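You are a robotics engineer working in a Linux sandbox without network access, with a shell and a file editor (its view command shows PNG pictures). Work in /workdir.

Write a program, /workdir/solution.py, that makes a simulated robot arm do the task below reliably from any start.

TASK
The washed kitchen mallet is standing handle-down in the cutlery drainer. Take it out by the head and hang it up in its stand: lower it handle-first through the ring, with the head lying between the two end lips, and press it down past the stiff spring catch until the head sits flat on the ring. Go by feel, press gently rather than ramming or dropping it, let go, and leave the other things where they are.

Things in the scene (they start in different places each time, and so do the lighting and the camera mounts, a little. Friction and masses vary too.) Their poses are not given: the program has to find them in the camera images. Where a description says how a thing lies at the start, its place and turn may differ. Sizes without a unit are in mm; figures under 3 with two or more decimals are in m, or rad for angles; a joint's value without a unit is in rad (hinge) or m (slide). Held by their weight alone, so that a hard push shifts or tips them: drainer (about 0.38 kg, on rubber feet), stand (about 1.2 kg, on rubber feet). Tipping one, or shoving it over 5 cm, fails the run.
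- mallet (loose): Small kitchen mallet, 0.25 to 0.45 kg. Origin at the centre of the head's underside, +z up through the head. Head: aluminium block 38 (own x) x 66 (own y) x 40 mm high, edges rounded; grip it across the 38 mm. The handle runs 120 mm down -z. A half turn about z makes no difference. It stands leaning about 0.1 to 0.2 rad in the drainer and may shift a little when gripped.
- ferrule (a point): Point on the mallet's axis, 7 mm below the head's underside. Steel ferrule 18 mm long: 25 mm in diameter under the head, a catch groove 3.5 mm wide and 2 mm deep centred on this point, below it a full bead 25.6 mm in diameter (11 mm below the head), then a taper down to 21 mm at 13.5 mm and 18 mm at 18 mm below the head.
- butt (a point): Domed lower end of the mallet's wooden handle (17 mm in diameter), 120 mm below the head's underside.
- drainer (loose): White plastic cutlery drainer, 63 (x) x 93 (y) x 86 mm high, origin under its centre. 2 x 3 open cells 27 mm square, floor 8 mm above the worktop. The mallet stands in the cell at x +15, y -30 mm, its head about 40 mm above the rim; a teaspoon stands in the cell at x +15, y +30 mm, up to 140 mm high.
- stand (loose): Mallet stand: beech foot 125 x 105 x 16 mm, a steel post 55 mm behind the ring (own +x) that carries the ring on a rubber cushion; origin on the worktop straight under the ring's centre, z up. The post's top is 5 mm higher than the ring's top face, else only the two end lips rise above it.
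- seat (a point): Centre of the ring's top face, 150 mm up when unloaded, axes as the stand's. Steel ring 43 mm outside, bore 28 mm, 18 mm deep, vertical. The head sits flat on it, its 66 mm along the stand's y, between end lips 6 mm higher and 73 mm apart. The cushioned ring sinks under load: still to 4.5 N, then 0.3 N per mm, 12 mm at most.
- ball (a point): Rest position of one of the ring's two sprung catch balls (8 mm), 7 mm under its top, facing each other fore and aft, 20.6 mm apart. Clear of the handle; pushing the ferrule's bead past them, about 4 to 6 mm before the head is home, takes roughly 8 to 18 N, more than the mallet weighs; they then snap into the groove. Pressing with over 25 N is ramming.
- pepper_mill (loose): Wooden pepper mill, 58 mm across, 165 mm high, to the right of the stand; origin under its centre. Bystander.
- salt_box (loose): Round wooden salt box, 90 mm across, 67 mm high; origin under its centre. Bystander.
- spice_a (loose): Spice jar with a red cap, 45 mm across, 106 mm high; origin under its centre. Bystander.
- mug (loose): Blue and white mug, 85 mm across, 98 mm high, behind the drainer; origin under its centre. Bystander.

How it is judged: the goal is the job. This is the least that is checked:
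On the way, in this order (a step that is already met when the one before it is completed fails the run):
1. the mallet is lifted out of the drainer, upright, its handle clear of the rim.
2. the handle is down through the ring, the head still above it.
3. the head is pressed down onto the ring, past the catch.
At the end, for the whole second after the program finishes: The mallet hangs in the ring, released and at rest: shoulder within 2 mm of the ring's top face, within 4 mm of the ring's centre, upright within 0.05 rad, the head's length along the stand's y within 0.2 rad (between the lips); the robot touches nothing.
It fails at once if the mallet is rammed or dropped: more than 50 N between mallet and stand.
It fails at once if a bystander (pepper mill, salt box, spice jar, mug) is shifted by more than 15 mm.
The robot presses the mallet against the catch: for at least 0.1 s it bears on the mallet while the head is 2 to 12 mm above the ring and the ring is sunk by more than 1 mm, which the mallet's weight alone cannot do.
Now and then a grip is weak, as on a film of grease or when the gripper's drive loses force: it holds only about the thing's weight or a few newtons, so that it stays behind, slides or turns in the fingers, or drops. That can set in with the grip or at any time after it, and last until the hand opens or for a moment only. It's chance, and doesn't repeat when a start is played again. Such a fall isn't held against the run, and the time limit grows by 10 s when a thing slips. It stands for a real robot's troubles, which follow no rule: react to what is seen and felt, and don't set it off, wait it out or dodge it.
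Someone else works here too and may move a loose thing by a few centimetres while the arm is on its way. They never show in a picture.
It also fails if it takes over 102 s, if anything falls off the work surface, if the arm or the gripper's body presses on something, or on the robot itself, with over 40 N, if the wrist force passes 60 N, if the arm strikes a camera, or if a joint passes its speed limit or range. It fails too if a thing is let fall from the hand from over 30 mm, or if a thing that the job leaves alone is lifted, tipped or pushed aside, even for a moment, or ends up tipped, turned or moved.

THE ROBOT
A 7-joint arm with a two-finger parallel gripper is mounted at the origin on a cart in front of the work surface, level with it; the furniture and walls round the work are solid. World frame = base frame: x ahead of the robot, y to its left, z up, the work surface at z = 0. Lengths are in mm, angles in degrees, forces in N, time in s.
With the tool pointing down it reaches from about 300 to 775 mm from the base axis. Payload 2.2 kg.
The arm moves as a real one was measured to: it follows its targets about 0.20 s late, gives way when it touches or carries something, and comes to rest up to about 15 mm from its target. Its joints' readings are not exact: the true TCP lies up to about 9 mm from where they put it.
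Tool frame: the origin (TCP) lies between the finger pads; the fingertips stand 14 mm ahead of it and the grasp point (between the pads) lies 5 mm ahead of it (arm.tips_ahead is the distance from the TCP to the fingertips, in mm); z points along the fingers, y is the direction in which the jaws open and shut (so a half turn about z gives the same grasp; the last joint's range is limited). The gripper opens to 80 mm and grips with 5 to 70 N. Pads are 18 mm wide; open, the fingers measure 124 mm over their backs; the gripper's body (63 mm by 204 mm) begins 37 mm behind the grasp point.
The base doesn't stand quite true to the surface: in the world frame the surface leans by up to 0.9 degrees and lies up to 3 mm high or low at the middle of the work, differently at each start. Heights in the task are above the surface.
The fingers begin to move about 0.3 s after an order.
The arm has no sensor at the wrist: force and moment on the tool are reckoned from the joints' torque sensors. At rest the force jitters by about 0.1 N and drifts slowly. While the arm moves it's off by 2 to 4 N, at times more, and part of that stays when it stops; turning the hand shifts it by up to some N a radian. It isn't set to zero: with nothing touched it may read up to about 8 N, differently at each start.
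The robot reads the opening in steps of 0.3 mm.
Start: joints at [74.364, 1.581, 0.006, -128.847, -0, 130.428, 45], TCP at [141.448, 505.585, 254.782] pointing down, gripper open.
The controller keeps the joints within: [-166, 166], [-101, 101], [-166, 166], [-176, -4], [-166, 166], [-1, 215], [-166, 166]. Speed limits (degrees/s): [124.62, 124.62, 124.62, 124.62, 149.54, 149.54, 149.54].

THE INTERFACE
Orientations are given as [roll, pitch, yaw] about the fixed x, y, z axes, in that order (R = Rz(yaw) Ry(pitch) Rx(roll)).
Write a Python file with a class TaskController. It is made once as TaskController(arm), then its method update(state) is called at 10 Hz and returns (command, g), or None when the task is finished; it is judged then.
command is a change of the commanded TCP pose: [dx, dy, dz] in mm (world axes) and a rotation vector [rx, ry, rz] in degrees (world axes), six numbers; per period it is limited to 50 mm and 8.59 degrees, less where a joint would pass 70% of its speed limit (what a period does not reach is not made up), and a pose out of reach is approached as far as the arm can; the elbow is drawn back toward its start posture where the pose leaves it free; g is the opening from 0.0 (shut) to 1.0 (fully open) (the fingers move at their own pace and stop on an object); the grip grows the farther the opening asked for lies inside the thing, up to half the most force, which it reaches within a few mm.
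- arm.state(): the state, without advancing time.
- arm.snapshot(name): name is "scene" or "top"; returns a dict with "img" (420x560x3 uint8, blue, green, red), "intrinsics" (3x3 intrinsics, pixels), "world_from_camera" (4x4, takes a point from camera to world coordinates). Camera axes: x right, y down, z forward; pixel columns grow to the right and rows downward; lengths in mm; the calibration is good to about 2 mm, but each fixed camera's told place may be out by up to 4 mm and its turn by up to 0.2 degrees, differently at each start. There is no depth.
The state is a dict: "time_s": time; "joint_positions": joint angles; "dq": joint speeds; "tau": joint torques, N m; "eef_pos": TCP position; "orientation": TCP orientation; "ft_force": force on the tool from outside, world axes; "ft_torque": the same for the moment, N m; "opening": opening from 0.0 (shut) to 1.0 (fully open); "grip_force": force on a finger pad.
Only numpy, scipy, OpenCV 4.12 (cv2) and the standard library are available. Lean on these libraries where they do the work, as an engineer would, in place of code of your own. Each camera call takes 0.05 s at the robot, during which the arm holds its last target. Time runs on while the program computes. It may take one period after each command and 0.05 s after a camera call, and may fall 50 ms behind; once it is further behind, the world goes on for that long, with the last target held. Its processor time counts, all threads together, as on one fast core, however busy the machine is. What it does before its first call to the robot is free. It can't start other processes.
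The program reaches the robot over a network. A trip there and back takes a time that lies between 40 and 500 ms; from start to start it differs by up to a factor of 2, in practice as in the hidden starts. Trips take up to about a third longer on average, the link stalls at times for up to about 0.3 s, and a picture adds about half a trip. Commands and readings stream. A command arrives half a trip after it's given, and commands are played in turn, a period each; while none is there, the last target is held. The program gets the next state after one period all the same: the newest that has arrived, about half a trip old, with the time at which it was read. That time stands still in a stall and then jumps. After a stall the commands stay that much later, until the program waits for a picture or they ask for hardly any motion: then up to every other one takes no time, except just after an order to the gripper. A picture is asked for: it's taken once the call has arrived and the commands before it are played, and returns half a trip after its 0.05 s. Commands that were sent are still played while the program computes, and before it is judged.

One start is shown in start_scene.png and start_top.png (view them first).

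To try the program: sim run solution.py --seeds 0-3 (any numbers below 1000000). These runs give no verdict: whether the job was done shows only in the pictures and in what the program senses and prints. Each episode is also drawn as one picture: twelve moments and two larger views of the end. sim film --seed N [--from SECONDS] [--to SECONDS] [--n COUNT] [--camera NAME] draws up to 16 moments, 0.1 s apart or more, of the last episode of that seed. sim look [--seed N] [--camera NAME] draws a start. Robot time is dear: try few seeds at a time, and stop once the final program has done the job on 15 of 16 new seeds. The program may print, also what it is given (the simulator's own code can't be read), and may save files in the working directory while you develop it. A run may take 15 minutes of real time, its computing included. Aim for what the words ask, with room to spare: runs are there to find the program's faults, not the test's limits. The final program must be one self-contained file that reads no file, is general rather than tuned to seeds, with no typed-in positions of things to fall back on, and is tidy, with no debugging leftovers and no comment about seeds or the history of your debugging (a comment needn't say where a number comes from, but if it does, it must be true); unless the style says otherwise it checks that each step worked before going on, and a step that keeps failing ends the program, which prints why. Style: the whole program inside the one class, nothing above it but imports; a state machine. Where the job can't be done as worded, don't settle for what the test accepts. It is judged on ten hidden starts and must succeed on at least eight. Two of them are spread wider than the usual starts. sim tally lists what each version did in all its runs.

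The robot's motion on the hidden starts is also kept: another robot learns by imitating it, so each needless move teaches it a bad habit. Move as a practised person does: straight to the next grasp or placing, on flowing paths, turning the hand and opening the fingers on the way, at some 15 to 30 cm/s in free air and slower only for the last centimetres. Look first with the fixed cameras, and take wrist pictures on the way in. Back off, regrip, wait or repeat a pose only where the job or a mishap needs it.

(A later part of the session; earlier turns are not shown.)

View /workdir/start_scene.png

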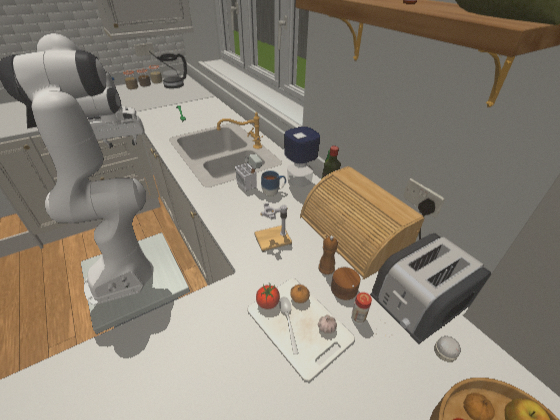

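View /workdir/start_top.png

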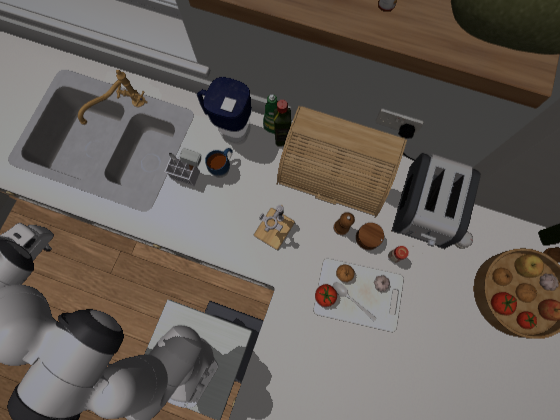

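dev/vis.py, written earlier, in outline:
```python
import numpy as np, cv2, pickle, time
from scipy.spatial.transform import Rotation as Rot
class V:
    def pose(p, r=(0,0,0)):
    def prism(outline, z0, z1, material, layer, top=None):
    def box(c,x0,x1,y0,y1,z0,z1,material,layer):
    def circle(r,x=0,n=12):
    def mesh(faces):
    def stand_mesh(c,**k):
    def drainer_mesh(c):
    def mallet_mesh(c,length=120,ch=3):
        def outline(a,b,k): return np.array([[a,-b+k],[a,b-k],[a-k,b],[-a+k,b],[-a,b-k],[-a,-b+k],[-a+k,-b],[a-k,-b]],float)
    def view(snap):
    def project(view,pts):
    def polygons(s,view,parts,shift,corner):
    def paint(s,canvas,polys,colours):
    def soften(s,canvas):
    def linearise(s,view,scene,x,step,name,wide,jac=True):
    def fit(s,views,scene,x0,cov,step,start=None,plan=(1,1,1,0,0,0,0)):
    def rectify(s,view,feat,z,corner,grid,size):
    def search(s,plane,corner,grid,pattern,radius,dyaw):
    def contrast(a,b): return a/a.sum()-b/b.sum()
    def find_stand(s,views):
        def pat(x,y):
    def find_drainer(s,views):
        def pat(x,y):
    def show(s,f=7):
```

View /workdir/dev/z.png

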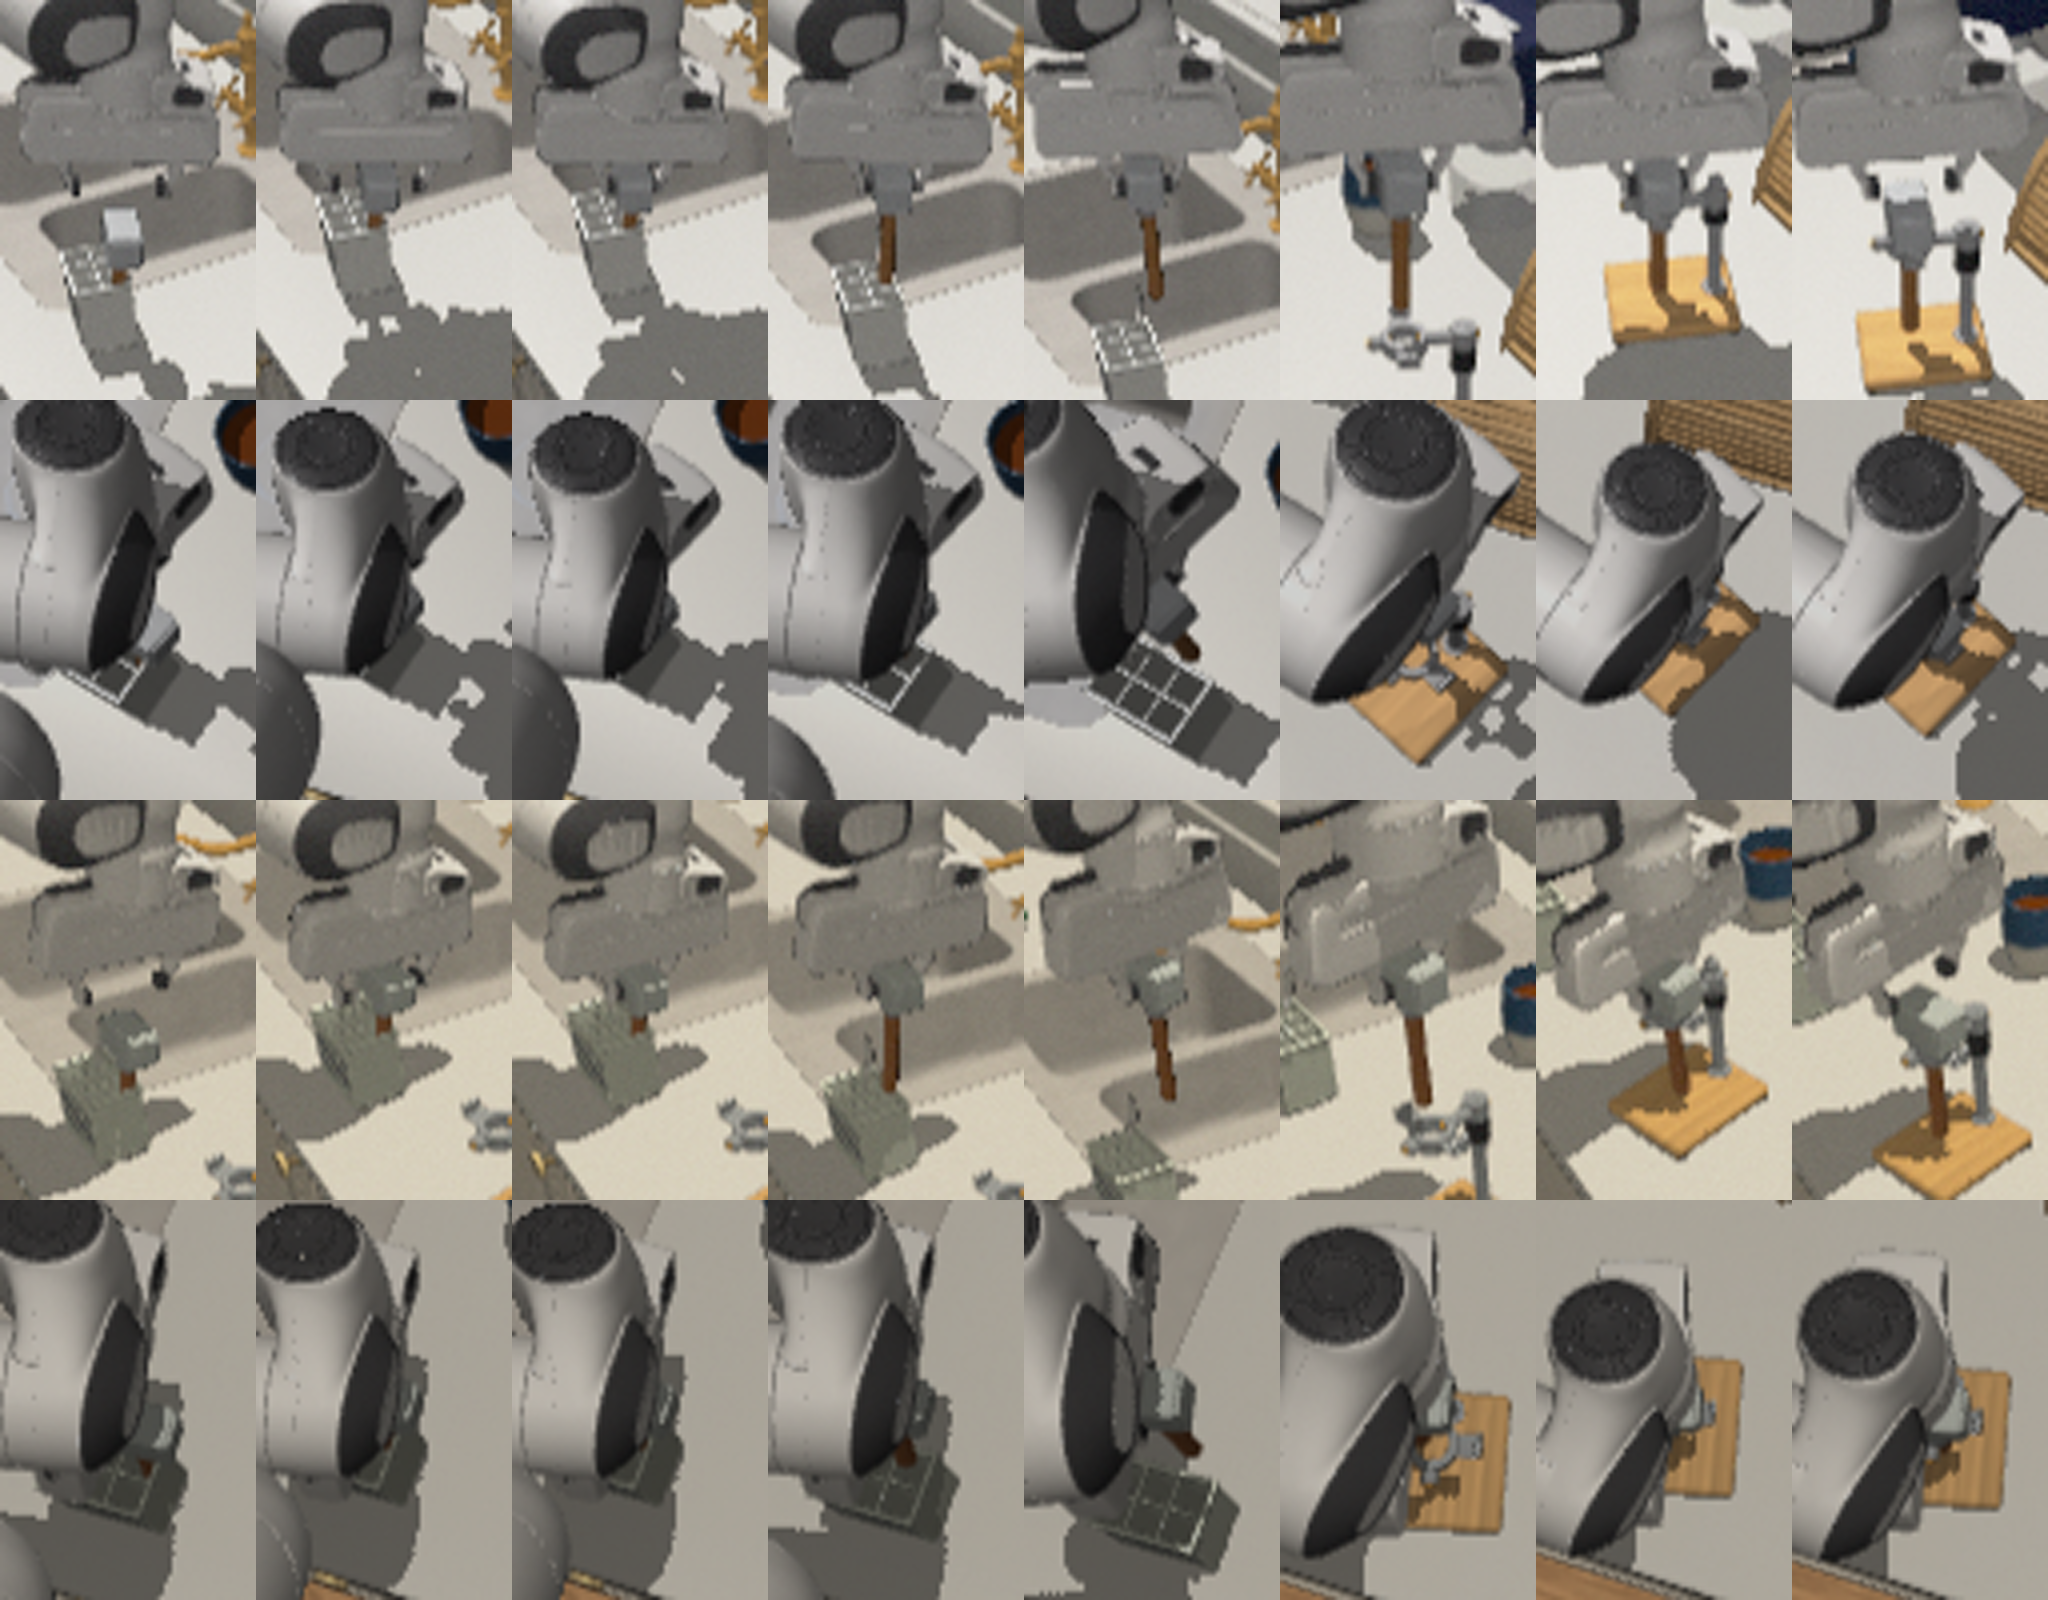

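```bash
cd /workdir/dev; cat > id.py <<'E'
from vis import *
from scipy.optimize import least_squares
np.set_printoptions(precision=2,suppress=True,linewidth=200)
DH=[(0,333,0),(0,0,-90),(0,316,90),(82.5,0,90),(-82.5,384,-90),(0,0,90),(88,0,90)]
def fk(q):
    T=np.eye(4);ax=[];o=[]
    for (a,d,al),t in zip(DH,np.radians(q)):
        T=T@V.pose((a,0,0),(np.radians(al),0,0))@V.pose((0,0,d),(0,0,t)); ax.append(T[:3,2]);o.append(T[:3,3])
    p=T[:3,3]+T[:3,2]*(107+103.4-5+0)
    return p,np.vstack([np.cross(ax,p-np.array(o)).T,np.array(ax).T])
if __name__=='__main__':
  A=[];B=[];W=[]
  for f in ('e22231.pkl','e25860.pkl'):
    log,pics,res=pickle.load(open(f,'rb'))
    print(fk(log[0][0]['joint_positions'])[0],log[0][0]['eef_pos'],fk(log[150][0]['joint_positions'])[0],log[150][0]['eef_pos'])
    q=np.array([l[0]['joint_positions'] for l in log]); P=np.array([l[1] for l in log]); Fz=np.array([l[0]['ft_force'][2] for l in log])
    wt=np.mean(Fz[165:185])-np.mean(Fz[95:105]); print('w',wt)
    for k in range(8,min(len(log)-1,260)):
        st=log[k][0]; Pd=(P[k-4]+P[k-5])/2
        if np.abs(P[k]-P[k-8]).max()>17 or 90<k<125: continue
        p,J=fk(q[k]); dq=q[k+1]-q[k-1]
        e=np.r_[Pd-st['eef_pos'],(Rot.from_rotvec(log[k-4][2])*Rot.from_euler('xyz',st['orientation'],degrees=True).inv()).as_rotvec()]
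        eq=np.linalg.pinv(J*np.r_[1,1,1,300,300,300][:,None])@(e*np.r_[1,1,1,300,300,300])
        F=np.r_[0,0,wt if k>115 else 0,0,0,0]
        if k%4==0: print(k,np.degrees(eq),dq,J.T@F/1000)
E
python3 id.py
```

```text
[141.35 505.31 254.76] [141.35 505.31 254.56] [ 505.01 -134.12  307.39] [ 505.   -134.12  307.19]
w 0.3982545062359648
28 [-0.54  1.63  0.15  2.32  1.8  -1.69 -2.24] [-1.81  1.02  0.99  1.17  0.25 -0.46 -0.91] [0. 0. 0. 0. 0. 0. 0.]
32 [-0.34  0.73  0.13  1.36  1.16 -1.32 -1.4 ] [-1.29  0.01  1.42  0.06 -0.   -0.    0.  ] [0. 0. 0. 0. 0. 0. 0.]
36 [-0.25  0.64  0.08  1.29  0.7  -1.24 -1.07] [-1.06 -0.    1.06  0.02 -0.    0.   -0.  ] [0. 0. 0. 0. 0. 0. 0.]
40 [-0.3   0.84  0.06  1.66  0.63 -1.63 -1.29] [-0.96  0.01  0.95  0.19 -0.   -0.19  0.  ] [0. 0. 0. 0. 0. 0. 0.]
44 [-0.32  1.01  0.07  1.83  0.56 -1.74 -1.55] [-0.54  0.1   0.53  0.22 -0.   -0.2  -0.05] [0. 0. 0. 0. 0. 0. 0.]
48 [-0.28  0.93  0.04  1.66  0.27 -1.57 -1.42] [-0.72  0.15  0.7   0.25  0.   -0.19 -0.13] [0. 0. 0. 0. 0. 0. 0.]
52 [-0.2   0.77 -0.    1.43 -0.13 -1.38 -1.14] [-0.55  0.06  0.54  0.07 -0.   -0.02 -0.06] [0. 0. 0. 0. 0. 0. 0.]
56 [-0.09  0.6  -0.07  1.18 -0.67 -1.12 -0.72] [ 0. -0. -0.  0. -0. -0. -0.] [0. 0. 0. 0. 0. 0. 0.]
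68 [-0.33  0.43  0.37 -0.37  1.04  1.65 -1.62] [-0.35  1.09  0.57 -0.05 -0.    1.07 -0.03] [0. 0. 0. 0. 0. 0. 0.]
72 [-0.32 -0.1   0.3  -0.38  0.8   1.11 -1.45] [-0.41 -0.    0.38  0.   -0.    0.04  0.  ] [0. 0. 0. 0. 0. 0. 0.]
76 [-0.3  -0.57  0.38 -1.34  1.14  2.11 -1.47] [-0.29 -0.    0.32 -0.2  -0.    0.56 -0.  ] [0. 0. 0. 0. 0. 0. 0.]
80 [-0.4  -1.02  0.4  -0.88  1.15  0.65 -1.34] [-0.66  0.    0.8  -0.95  0.1   1.75  0.  ] [0. 0. 0. 0. 0. 0. 0.]
84 [-0.4  -1.29  0.45 -1.41  1.35  1.18 -1.36] [-0.07  0.    0.08  0.    0.    0.    0.  ] [0. 0. 0. 0. 0. 0. 0.]
88 [-0.36 -1.29  0.41 -1.41  1.23  1.18 -1.28] [-0.17  0.    0.16 -0.    0.    0.01  0.  ] [0. 0. 0. 0. 0. 0. 0.]
148 [-0.02  0.3  -0.07  1.35  0.12 -0.01 -1.07] [-0.91  0.18  1.22  0.14 -0.    0.   -0.  ] [ 0.   -0.2   0.    0.18 -0.    0.03 -0.  ]
152 [-0.07  0.29 -0.12  1.31  0.19 -0.   -1.13] [-1.04 -0.    0.99  0.   -0.   -0.   -0.  ] [ 0.   -0.2   0.    0.18 -0.    0.03  0.  ]
156 [-0.09  0.37 -0.17  1.71  0.33  0.1  -1.64] [-0.81  0.02  0.77  0.19  0.   -0.   -0.17] [ 0.   -0.2   0.    0.18 -0.    0.03  0.  ]
160 [-0.09  0.48 -0.17  1.81  0.56  0.1  -1.8 ] [-0.63  0.08  0.58  0.35 -0.    0.   -0.29] [ 0.   -0.21  0.    0.18 -0.    0.03 -0.  ]
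164 [-0.08  0.48 -0.16  1.65  0.83  0.05 -1.71] [-0.56  0.1   0.53  0.29  0.   -0.   -0.24] [ 0.   -0.21  0.    0.18 -0.    0.04 -0.  ]
168 [-0.07  0.4  -0.15  1.42  1.1  -0.01 -1.56] [-0.46  0.06  0.46  0.09 -0.   -0.   -0.08] [ 0.   -0.21  0.    0.18 -0.    0.04 -0.  ]
172 [-0.08  0.12 -0.15  1.14  1.06 -0.03 -1.45] [ 0. -0.  0. -0.  0. -0. -0.] [ 0.   -0.21  0.    0.18 -0.    0.04  0.  ]
176 [-0.08  0.22 -0.14  0.55  1.13  0.72 -1.42] [-0.21  0.19  0.21  0.    0.02  0.01  0.  ] [ 0.   -0.21  0.    0.18 -0.    0.04 -0.  ]
180 [-0.1  -0.07 -0.13 -0.11  1.14  1.38 -1.47] [-0.36  0.47  0.36 -0.    0.03  0.43  0.  ] [ 0.   -0.21  0.    0.18 -0.    0.03 -0.  ]
184 [-0.11 -0.26 -0.11 -0.46  1.15  1.56 -1.53] [-0.23  0.23  0.23 -0.22  0.02  0.44  0.  ] [ 0.   -0.21 -0.    0.18 -0.    0.03  0.  ]
188 [-0.13 -0.25 -0.1  -0.47  1.17  1.6  -1.56] [-0.29  0.3   0.29 -0.35  0.02  0.66 -0.02] [ 0.   -0.21 -0.    0.18 -0.    0.03 -0.  ]
192 [-0.14 -0.26 -0.08 -0.44  1.18  1.55 -1.57] [-0.17  0.22  0.17 -0.23  0.01  0.45 -0.01] [ 0.   -0.21 -0.    0.18 -0.    0.03  0.  ]
196 [-0.15 -0.17 -0.07 -0.51  1.2   1.7  -1.59] [-0.22  0.34  0.22 -0.32  0.02  0.66 -0.01] [ 0.   -0.21 -0.    0.18 -0.    0.03  0.  ]
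200 [-0.16 -0.17 -0.05 -0.49  1.21  1.68 -1.6 ] [-0.14  0.27  0.14 -0.22  0.01  0.5  -0.01] [ 0.   -0.21 -0.    0.18 -0.    0.03  0.  ]
204 [-0.18 -0.22 -0.02 -0.43  1.23  1.57 -1.62] [-0.14  0.32  0.14 -0.25  0.01  0.56 -0.01] [ 0.   -0.21 -0.    0.17 -0.    0.03 -0.  ]
208 [-0.2  -0.17 -0.   -0.46  1.24  1.64 -1.64] [-0.12  0.33  0.12 -0.23  0.01  0.56 -0.01] [ 0.   -0.21 -0.    0.17 -0.    0.03  0.  ]
212 [-0.22 -0.13  0.02 -0.47  1.25  1.69 -1.65] [-0.12  0.38  0.12 -0.24  0.01  0.63 -0.01] [ 0.   -0.21 -0.    0.17 -0.    0.03 -0.  ]
216 [-0.24 -0.2   0.05 -0.41  1.27  1.55 -1.66] [-0.11  0.41  0.11 -0.24  0.01  0.65 -0.01] [ 0.   -0.21 -0.    0.17 -0.    0.03  0.  ]
220 [-0.26 -0.08  0.07 -0.46  1.28  1.72 -1.68] [-0.09  0.41  0.09 -0.21  0.01  0.63 -0.01] [ 0.   -0.21 -0.    0.17 -0.    0.03  0.  ]
224 [-0.29 -0.17  0.11 -0.4   1.29  1.56 -1.69] [-0.08  0.39  0.08 -0.18  0.01  0.58 -0.01] [ 0.   -0.21 -0.    0.17 -0.    0.03  0.  ]
228 [-0.31 -0.12  0.14 -0.42  1.3   1.64 -1.71] [-0.05  0.31  0.05 -0.12  0.    0.44 -0.  ] [ 0.   -0.21 -0.    0.17 -0.    0.03 -0.  ]
232 [-0.34 -0.15  0.17 -0.4   1.31  1.57 -1.72] [-0.05  0.35  0.05 -0.13  0.    0.48 -0.  ] [ 0.   -0.21 -0.    0.16 -0.    0.03  0.  ]
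236 [-0.37 -0.07  0.21 -0.41  1.32  1.67 -1.73] [-0.04  0.34  0.04 -0.11  0.    0.45 -0.  ] [ 0.   -0.21 -0.    0.16 -0.    0.03  0.  ]
240 [-0.4  -0.09  0.25 -0.4   1.33  1.63 -1.74] [-0.09  0.82  0.09 -0.22  0.    1.02 -0.01] [ 0.   -0.21 -0.    0.16 -0.    0.03 -0.  ]
244 [-0.43  0.24  0.27 -0.5   1.34  2.04 -1.75] [-0.03  0.25  0.03 -0.1   0.    0.38 -0.  ] [ 0.   -0.21 -0.    0.16 -0.    0.03 -0.  ]
248 [-0.46  0.4   0.3  -0.43  1.33  2.25 -1.76] [-0.03  0.18  0.05 -0.14  0.01  0.24  0.  ] [ 0.   -0.21 -0.    0.16 -0.    0.03 -0.  ]
252 [-0.47  1.27  0.31 -0.36  1.34  2.83 -1.77] [-0.03  0.13  0.03 -0.14 -0.    0.39 -0.  ] [ 0.   -0.21 -0.    0.16 -0.    0.03 -0.  ]
256 [-0.5   1.68  0.34 -0.27  1.35  3.   -1.78] [-0.03  0.33  0.04 -0.09 -0.    0.46 -0.  ] [ 0.   -0.21 -0.    0.16 -0.    0.04  0.  ]
[141.36 505.3  254.75] [141.36 505.3  254.55] [442.37 -40.69 304.6 ] [442.37 -40.69 304.4 ]
w -1.2647496109076277
28 [-0.21  0.96  0.25  1.59  1.38 -1.44 -1.64] [-1.3   0.48  1.22  0.53  0.01 -0.2  -0.35] [0. 0. 0. 0. 0. 0. 0.]
32 [-0.29  0.72  0.07  1.34  0.98 -1.34 -1.34] [-1.18 -0.    1.17  0.02 -0.   -0.   -0.  ] [0. 0. 0. 0. 0. 0. 0.]
36 [-0.21  0.65  0.05  1.29  0.62 -1.28 -1.08] [-1.1   0.    1.11  0.02 -0.    0.    0.  ] [0. 0. 0. 0. 0. 0. 0.]
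40 [-0.26  0.85  0.04  1.52  0.62 -1.47 -1.36] [-0.89  0.07  0.87  0.3  -0.   -0.33 -0.03] [0. 0. 0. 0. 0. 0. 0.]
44 [-0.26  0.88  0.05  1.52  0.57 -1.45 -1.41] [-0.91  0.2   0.87  0.35  0.   -0.3  -0.19] [0. 0. 0. 0. 0. 0. 0.]
48 [-0.24  0.81  0.04  1.46  0.41 -1.41 -1.32] [-0.73  0.11  0.72  0.14  0.   -0.08 -0.09] [0. 0. 0. 0. 0. 0. 0.]
52 [-0.2   0.73  0.01  1.37  0.14 -1.33 -1.17] [-0.56  0.    0.56  0.   -0.    0.   -0.  ] [0. 0. 0. 0. 0. 0. 0.]
56 [-0.12  0.61 -0.02  1.21 -0.27 -1.18 -0.88] [-0.01  0.    0.02  0.    0.    0.   -0.  ] [0. 0. 0. 0. 0. 0. 0.]
68 [-0.38 -0.13  0.32 -0.48  1.18  1.22 -1.6 ] [-0.42  0.32  0.45 -0.01 -0.    0.37 -0.  ] [0. 0. 0. 0. 0. 0. 0.]
72 [-0.31 -0.15  0.29 -0.48  0.98  1.14 -1.46] [-0.34  0.    0.35 -0.02 -0.    0.19  0.  ] [0. 0. 0. 0. 0. 0. 0.]
76 [-0.37 -0.6   0.37 -1.06  1.36  1.48 -1.55] [-0.29 -0.    0.35 -0.42  0.06  0.82  0.  ] [0. 0. 0. 0. 0. 0. 0.]
80 [-0.38 -1.02  0.35 -1.04  1.19  0.92 -1.57] [-0.43 -0.    0.48 -0.42  0.23  0.73  0.  ] [0. 0. 0. 0. 0. 0. 0.]
84 [-0.39 -1.29  0.38 -1.42  1.32  1.2  -1.59] [-0.16 -0.    0.16 -0.    0.    0.    0.  ] [0. 0. 0. 0. 0. 0. 0.]
88 [-0.36 -1.28  0.36 -1.41  1.23  1.06 -1.52] [-0.14 -0.01  0.13 -0.02 -0.    0.26 -0.  ] [0. 0. 0. 0. 0. 0. 0.]
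148 [-0.1  -1.83 -0.07 -0.62 -0.52  0.67 -0.85] [-0.86 -0.    0.85 -0.03 -0.   -0.   -0.12] [ 0.    0.55 -0.03 -0.56 -0.   -0.1  -0.  ]
152 [ 0.02 -1.75 -0.16 -0.58  0.    0.7  -0.99] [-0.66  0.    0.64 -0.02 -0.   -0.   -0.1 ] [ 0.    0.55 -0.03 -0.56  0.   -0.1   0.  ]
156 [ 0.09 -2.21 -0.27 -0.89  0.4   1.04 -1.24] [-0.53 -0.28  0.47 -0.01 -0.    0.1  -0.33] [ 0.    0.56 -0.02 -0.57  0.   -0.1   0.  ]
160 [ 0.16 -2.12 -0.35 -0.94  0.7   1.1  -1.29] [-0.52 -0.44  0.46 -0.17  0.33  0.16 -0.41] [ 0.    0.56 -0.02 -0.57  0.   -0.11  0.  ]
164 [ 0.18 -2.02 -0.36 -0.84  0.74  1.04 -1.25] [-0.46 -0.18  0.43 -0.15  0.34  0.11 -0.23] [ 0.    0.56 -0.02 -0.58  0.   -0.11 -0.  ]
168 [ 0.18 -1.9  -0.35 -0.72  0.71  0.95 -1.2 ] [-0.4   0.    0.39 -0.05  0.19  0.03 -0.08] [ 0.    0.56 -0.02 -0.58 -0.   -0.11  0.  ]
172 [ 0.2  -1.7  -0.36 -0.58  0.74  0.93 -1.24] [-0.01 -0.    0.01 -0.01  0.    0.02 -0.  ] [ 0.    0.56 -0.01 -0.58 -0.   -0.11 -0.  ]
176 [ 0.19 -1.29 -0.37 -0.41  0.72  1.02 -1.23] [-0.29  0.    0.26 -0.56  0.11  0.63 -0.09] [ 0.    0.56 -0.01 -0.58 -0.   -0.11 -0.  ]
180 [ 0.21 -0.72 -0.39 -0.11  0.74  1.12 -1.25] [-0.24  0.05  0.22 -0.49  0.09  0.61 -0.08] [ 0.    0.55 -0.01 -0.57 -0.   -0.11 -0.  ]
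184 [ 0.21 -0.54 -0.4  -0.02  0.76  1.14 -1.27] [-0.22  0.33  0.2  -0.36  0.09  0.68 -0.08] [ 0.    0.55 -0.01 -0.57 -0.   -0.11 -0.  ]
188 [ 0.21 -0.57 -0.39 -0.04  0.79  1.12 -1.29] [-0.23  0.35  0.16 -0.31  0.03  0.77 -0.08] [ 0.    0.55 -0.01 -0.56 -0.   -0.11  0.  ]
192 [ 0.29 -0.55 -0.35 -0.14  0.91  1.08 -1.28] [-0.16  0.37  0.15 -0.33  0.05  0.7  -0.05] [ 0.    0.56 -0.01 -0.56 -0.   -0.11 -0.  ]
196 [ 0.28 -0.6  -0.35 -0.14  0.94  1.   -1.31] [-0.13  0.37  0.13 -0.3   0.06  0.68 -0.05] [ 0.    0.56 -0.01 -0.56 -0.   -0.11 -0.  ]
200 [ 0.27 -0.54 -0.35 -0.19  0.95  1.08 -1.34] [-0.1   0.34  0.1  -0.25  0.05  0.61 -0.04] [ 0.    0.56 -0.01 -0.55 -0.   -0.11 -0.  ]
204 [ 0.26 -0.59 -0.35 -0.18  0.96  1.   -1.36] [-0.07  0.29  0.07 -0.19  0.04  0.5  -0.03] [ 0.    0.56 -0.01 -0.55 -0.   -0.11 -0.  ]
208 [ 0.25 -0.55 -0.34 -0.23  0.98  1.06 -1.38] [-0.08  0.45  0.09 -0.26  0.06  0.72 -0.04] [ 0.    0.56 -0.   -0.54 -0.   -0.11  0.  ]
212 [ 0.24 -0.55 -0.33 -0.25  0.99  1.06 -1.4 ] [-0.05  0.38  0.06 -0.2   0.04  0.58 -0.03] [ 0.    0.56 -0.   -0.53 -0.   -0.11  0.  ]
216 [ 0.22 -0.55 -0.33 -0.28  1.01  1.06 -1.43] [-0.05  0.43  0.06 -0.2   0.04  0.64 -0.03] [ 0.    0.56 -0.   -0.53 -0.   -0.12 -0.  ]
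220 [ 0.21 -0.58 -0.32 -0.29  1.02  1.01 -1.45] [-0.04  0.45  0.05 -0.19  0.04  0.64 -0.03] [ 0.    0.56 -0.   -0.52 -0.   -0.12 -0.  ]
224 [ 0.19 -0.55 -0.31 -0.32  1.04  1.05 -1.48] [-0.03  0.4   0.04 -0.15  0.04  0.56 -0.03] [ 0.    0.56 -0.   -0.51 -0.   -0.12  0.  ]
228 [ 0.17 -0.53 -0.29 -0.36  1.06  1.09 -1.51] [-0.03  0.43  0.03 -0.12  0.04  0.55 -0.02] [ 0.    0.56 -0.   -0.51 -0.   -0.12  0.  ]
232 [ 0.14 -0.43 -0.28 -0.41  1.08  1.22 -1.54] [-0.03  0.54  0.04 -0.17  0.05  0.73 -0.03] [ 0.    0.56 -0.   -0.5  -0.   -0.12 -0.  ]
236 [ 0.12 -0.41 -0.26 -0.44  1.1   1.25 -1.57] [-0.02  0.56  0.04 -0.14  0.05  0.7  -0.03] [ 0.    0.56 -0.   -0.49 -0.   -0.12  0.  ]
240 [ 0.1  -0.37 -0.23 -0.49  1.15  1.27 -1.61] [-0.08  0.39  0.01 -0.04  0.01  0.54 -0.06] [ 0.    0.56 -0.   -0.49 -0.   -0.12 -0.  ]
244 [ 0.16 -0.09 -0.13 -0.67  1.26  1.36 -1.57] [-0.05  0.3   0.   -0.    0.01  0.55 -0.05] [ 0.    0.56 -0.   -0.48 -0.   -0.12 -0.  ]
248 [ 0.13  0.04 -0.1  -0.81  1.29  1.33 -1.58] [-0.01  0.23  0.   -0.03  0.01  0.28 -0.03] [ 0.    0.56 -0.   -0.48 -0.   -0.12  0.  ]
252 [ 0.12  0.63 -0.07 -0.77  1.34  1.73 -1.6 ] [-0.01  0.41  0.01 -0.12  0.04  0.58 -0.04] [ 0.    0.56 -0.   -0.47 -0.   -0.12  0.  ]
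256 [ 0.1   0.97 -0.03 -0.7   1.37  1.89 -1.63] [-0.03  0.41  0.03 -0.1   0.05  0.59 -0.05] [ 0.    0.56 -0.   -0.47 -0.   -0.12  0.  ]
```

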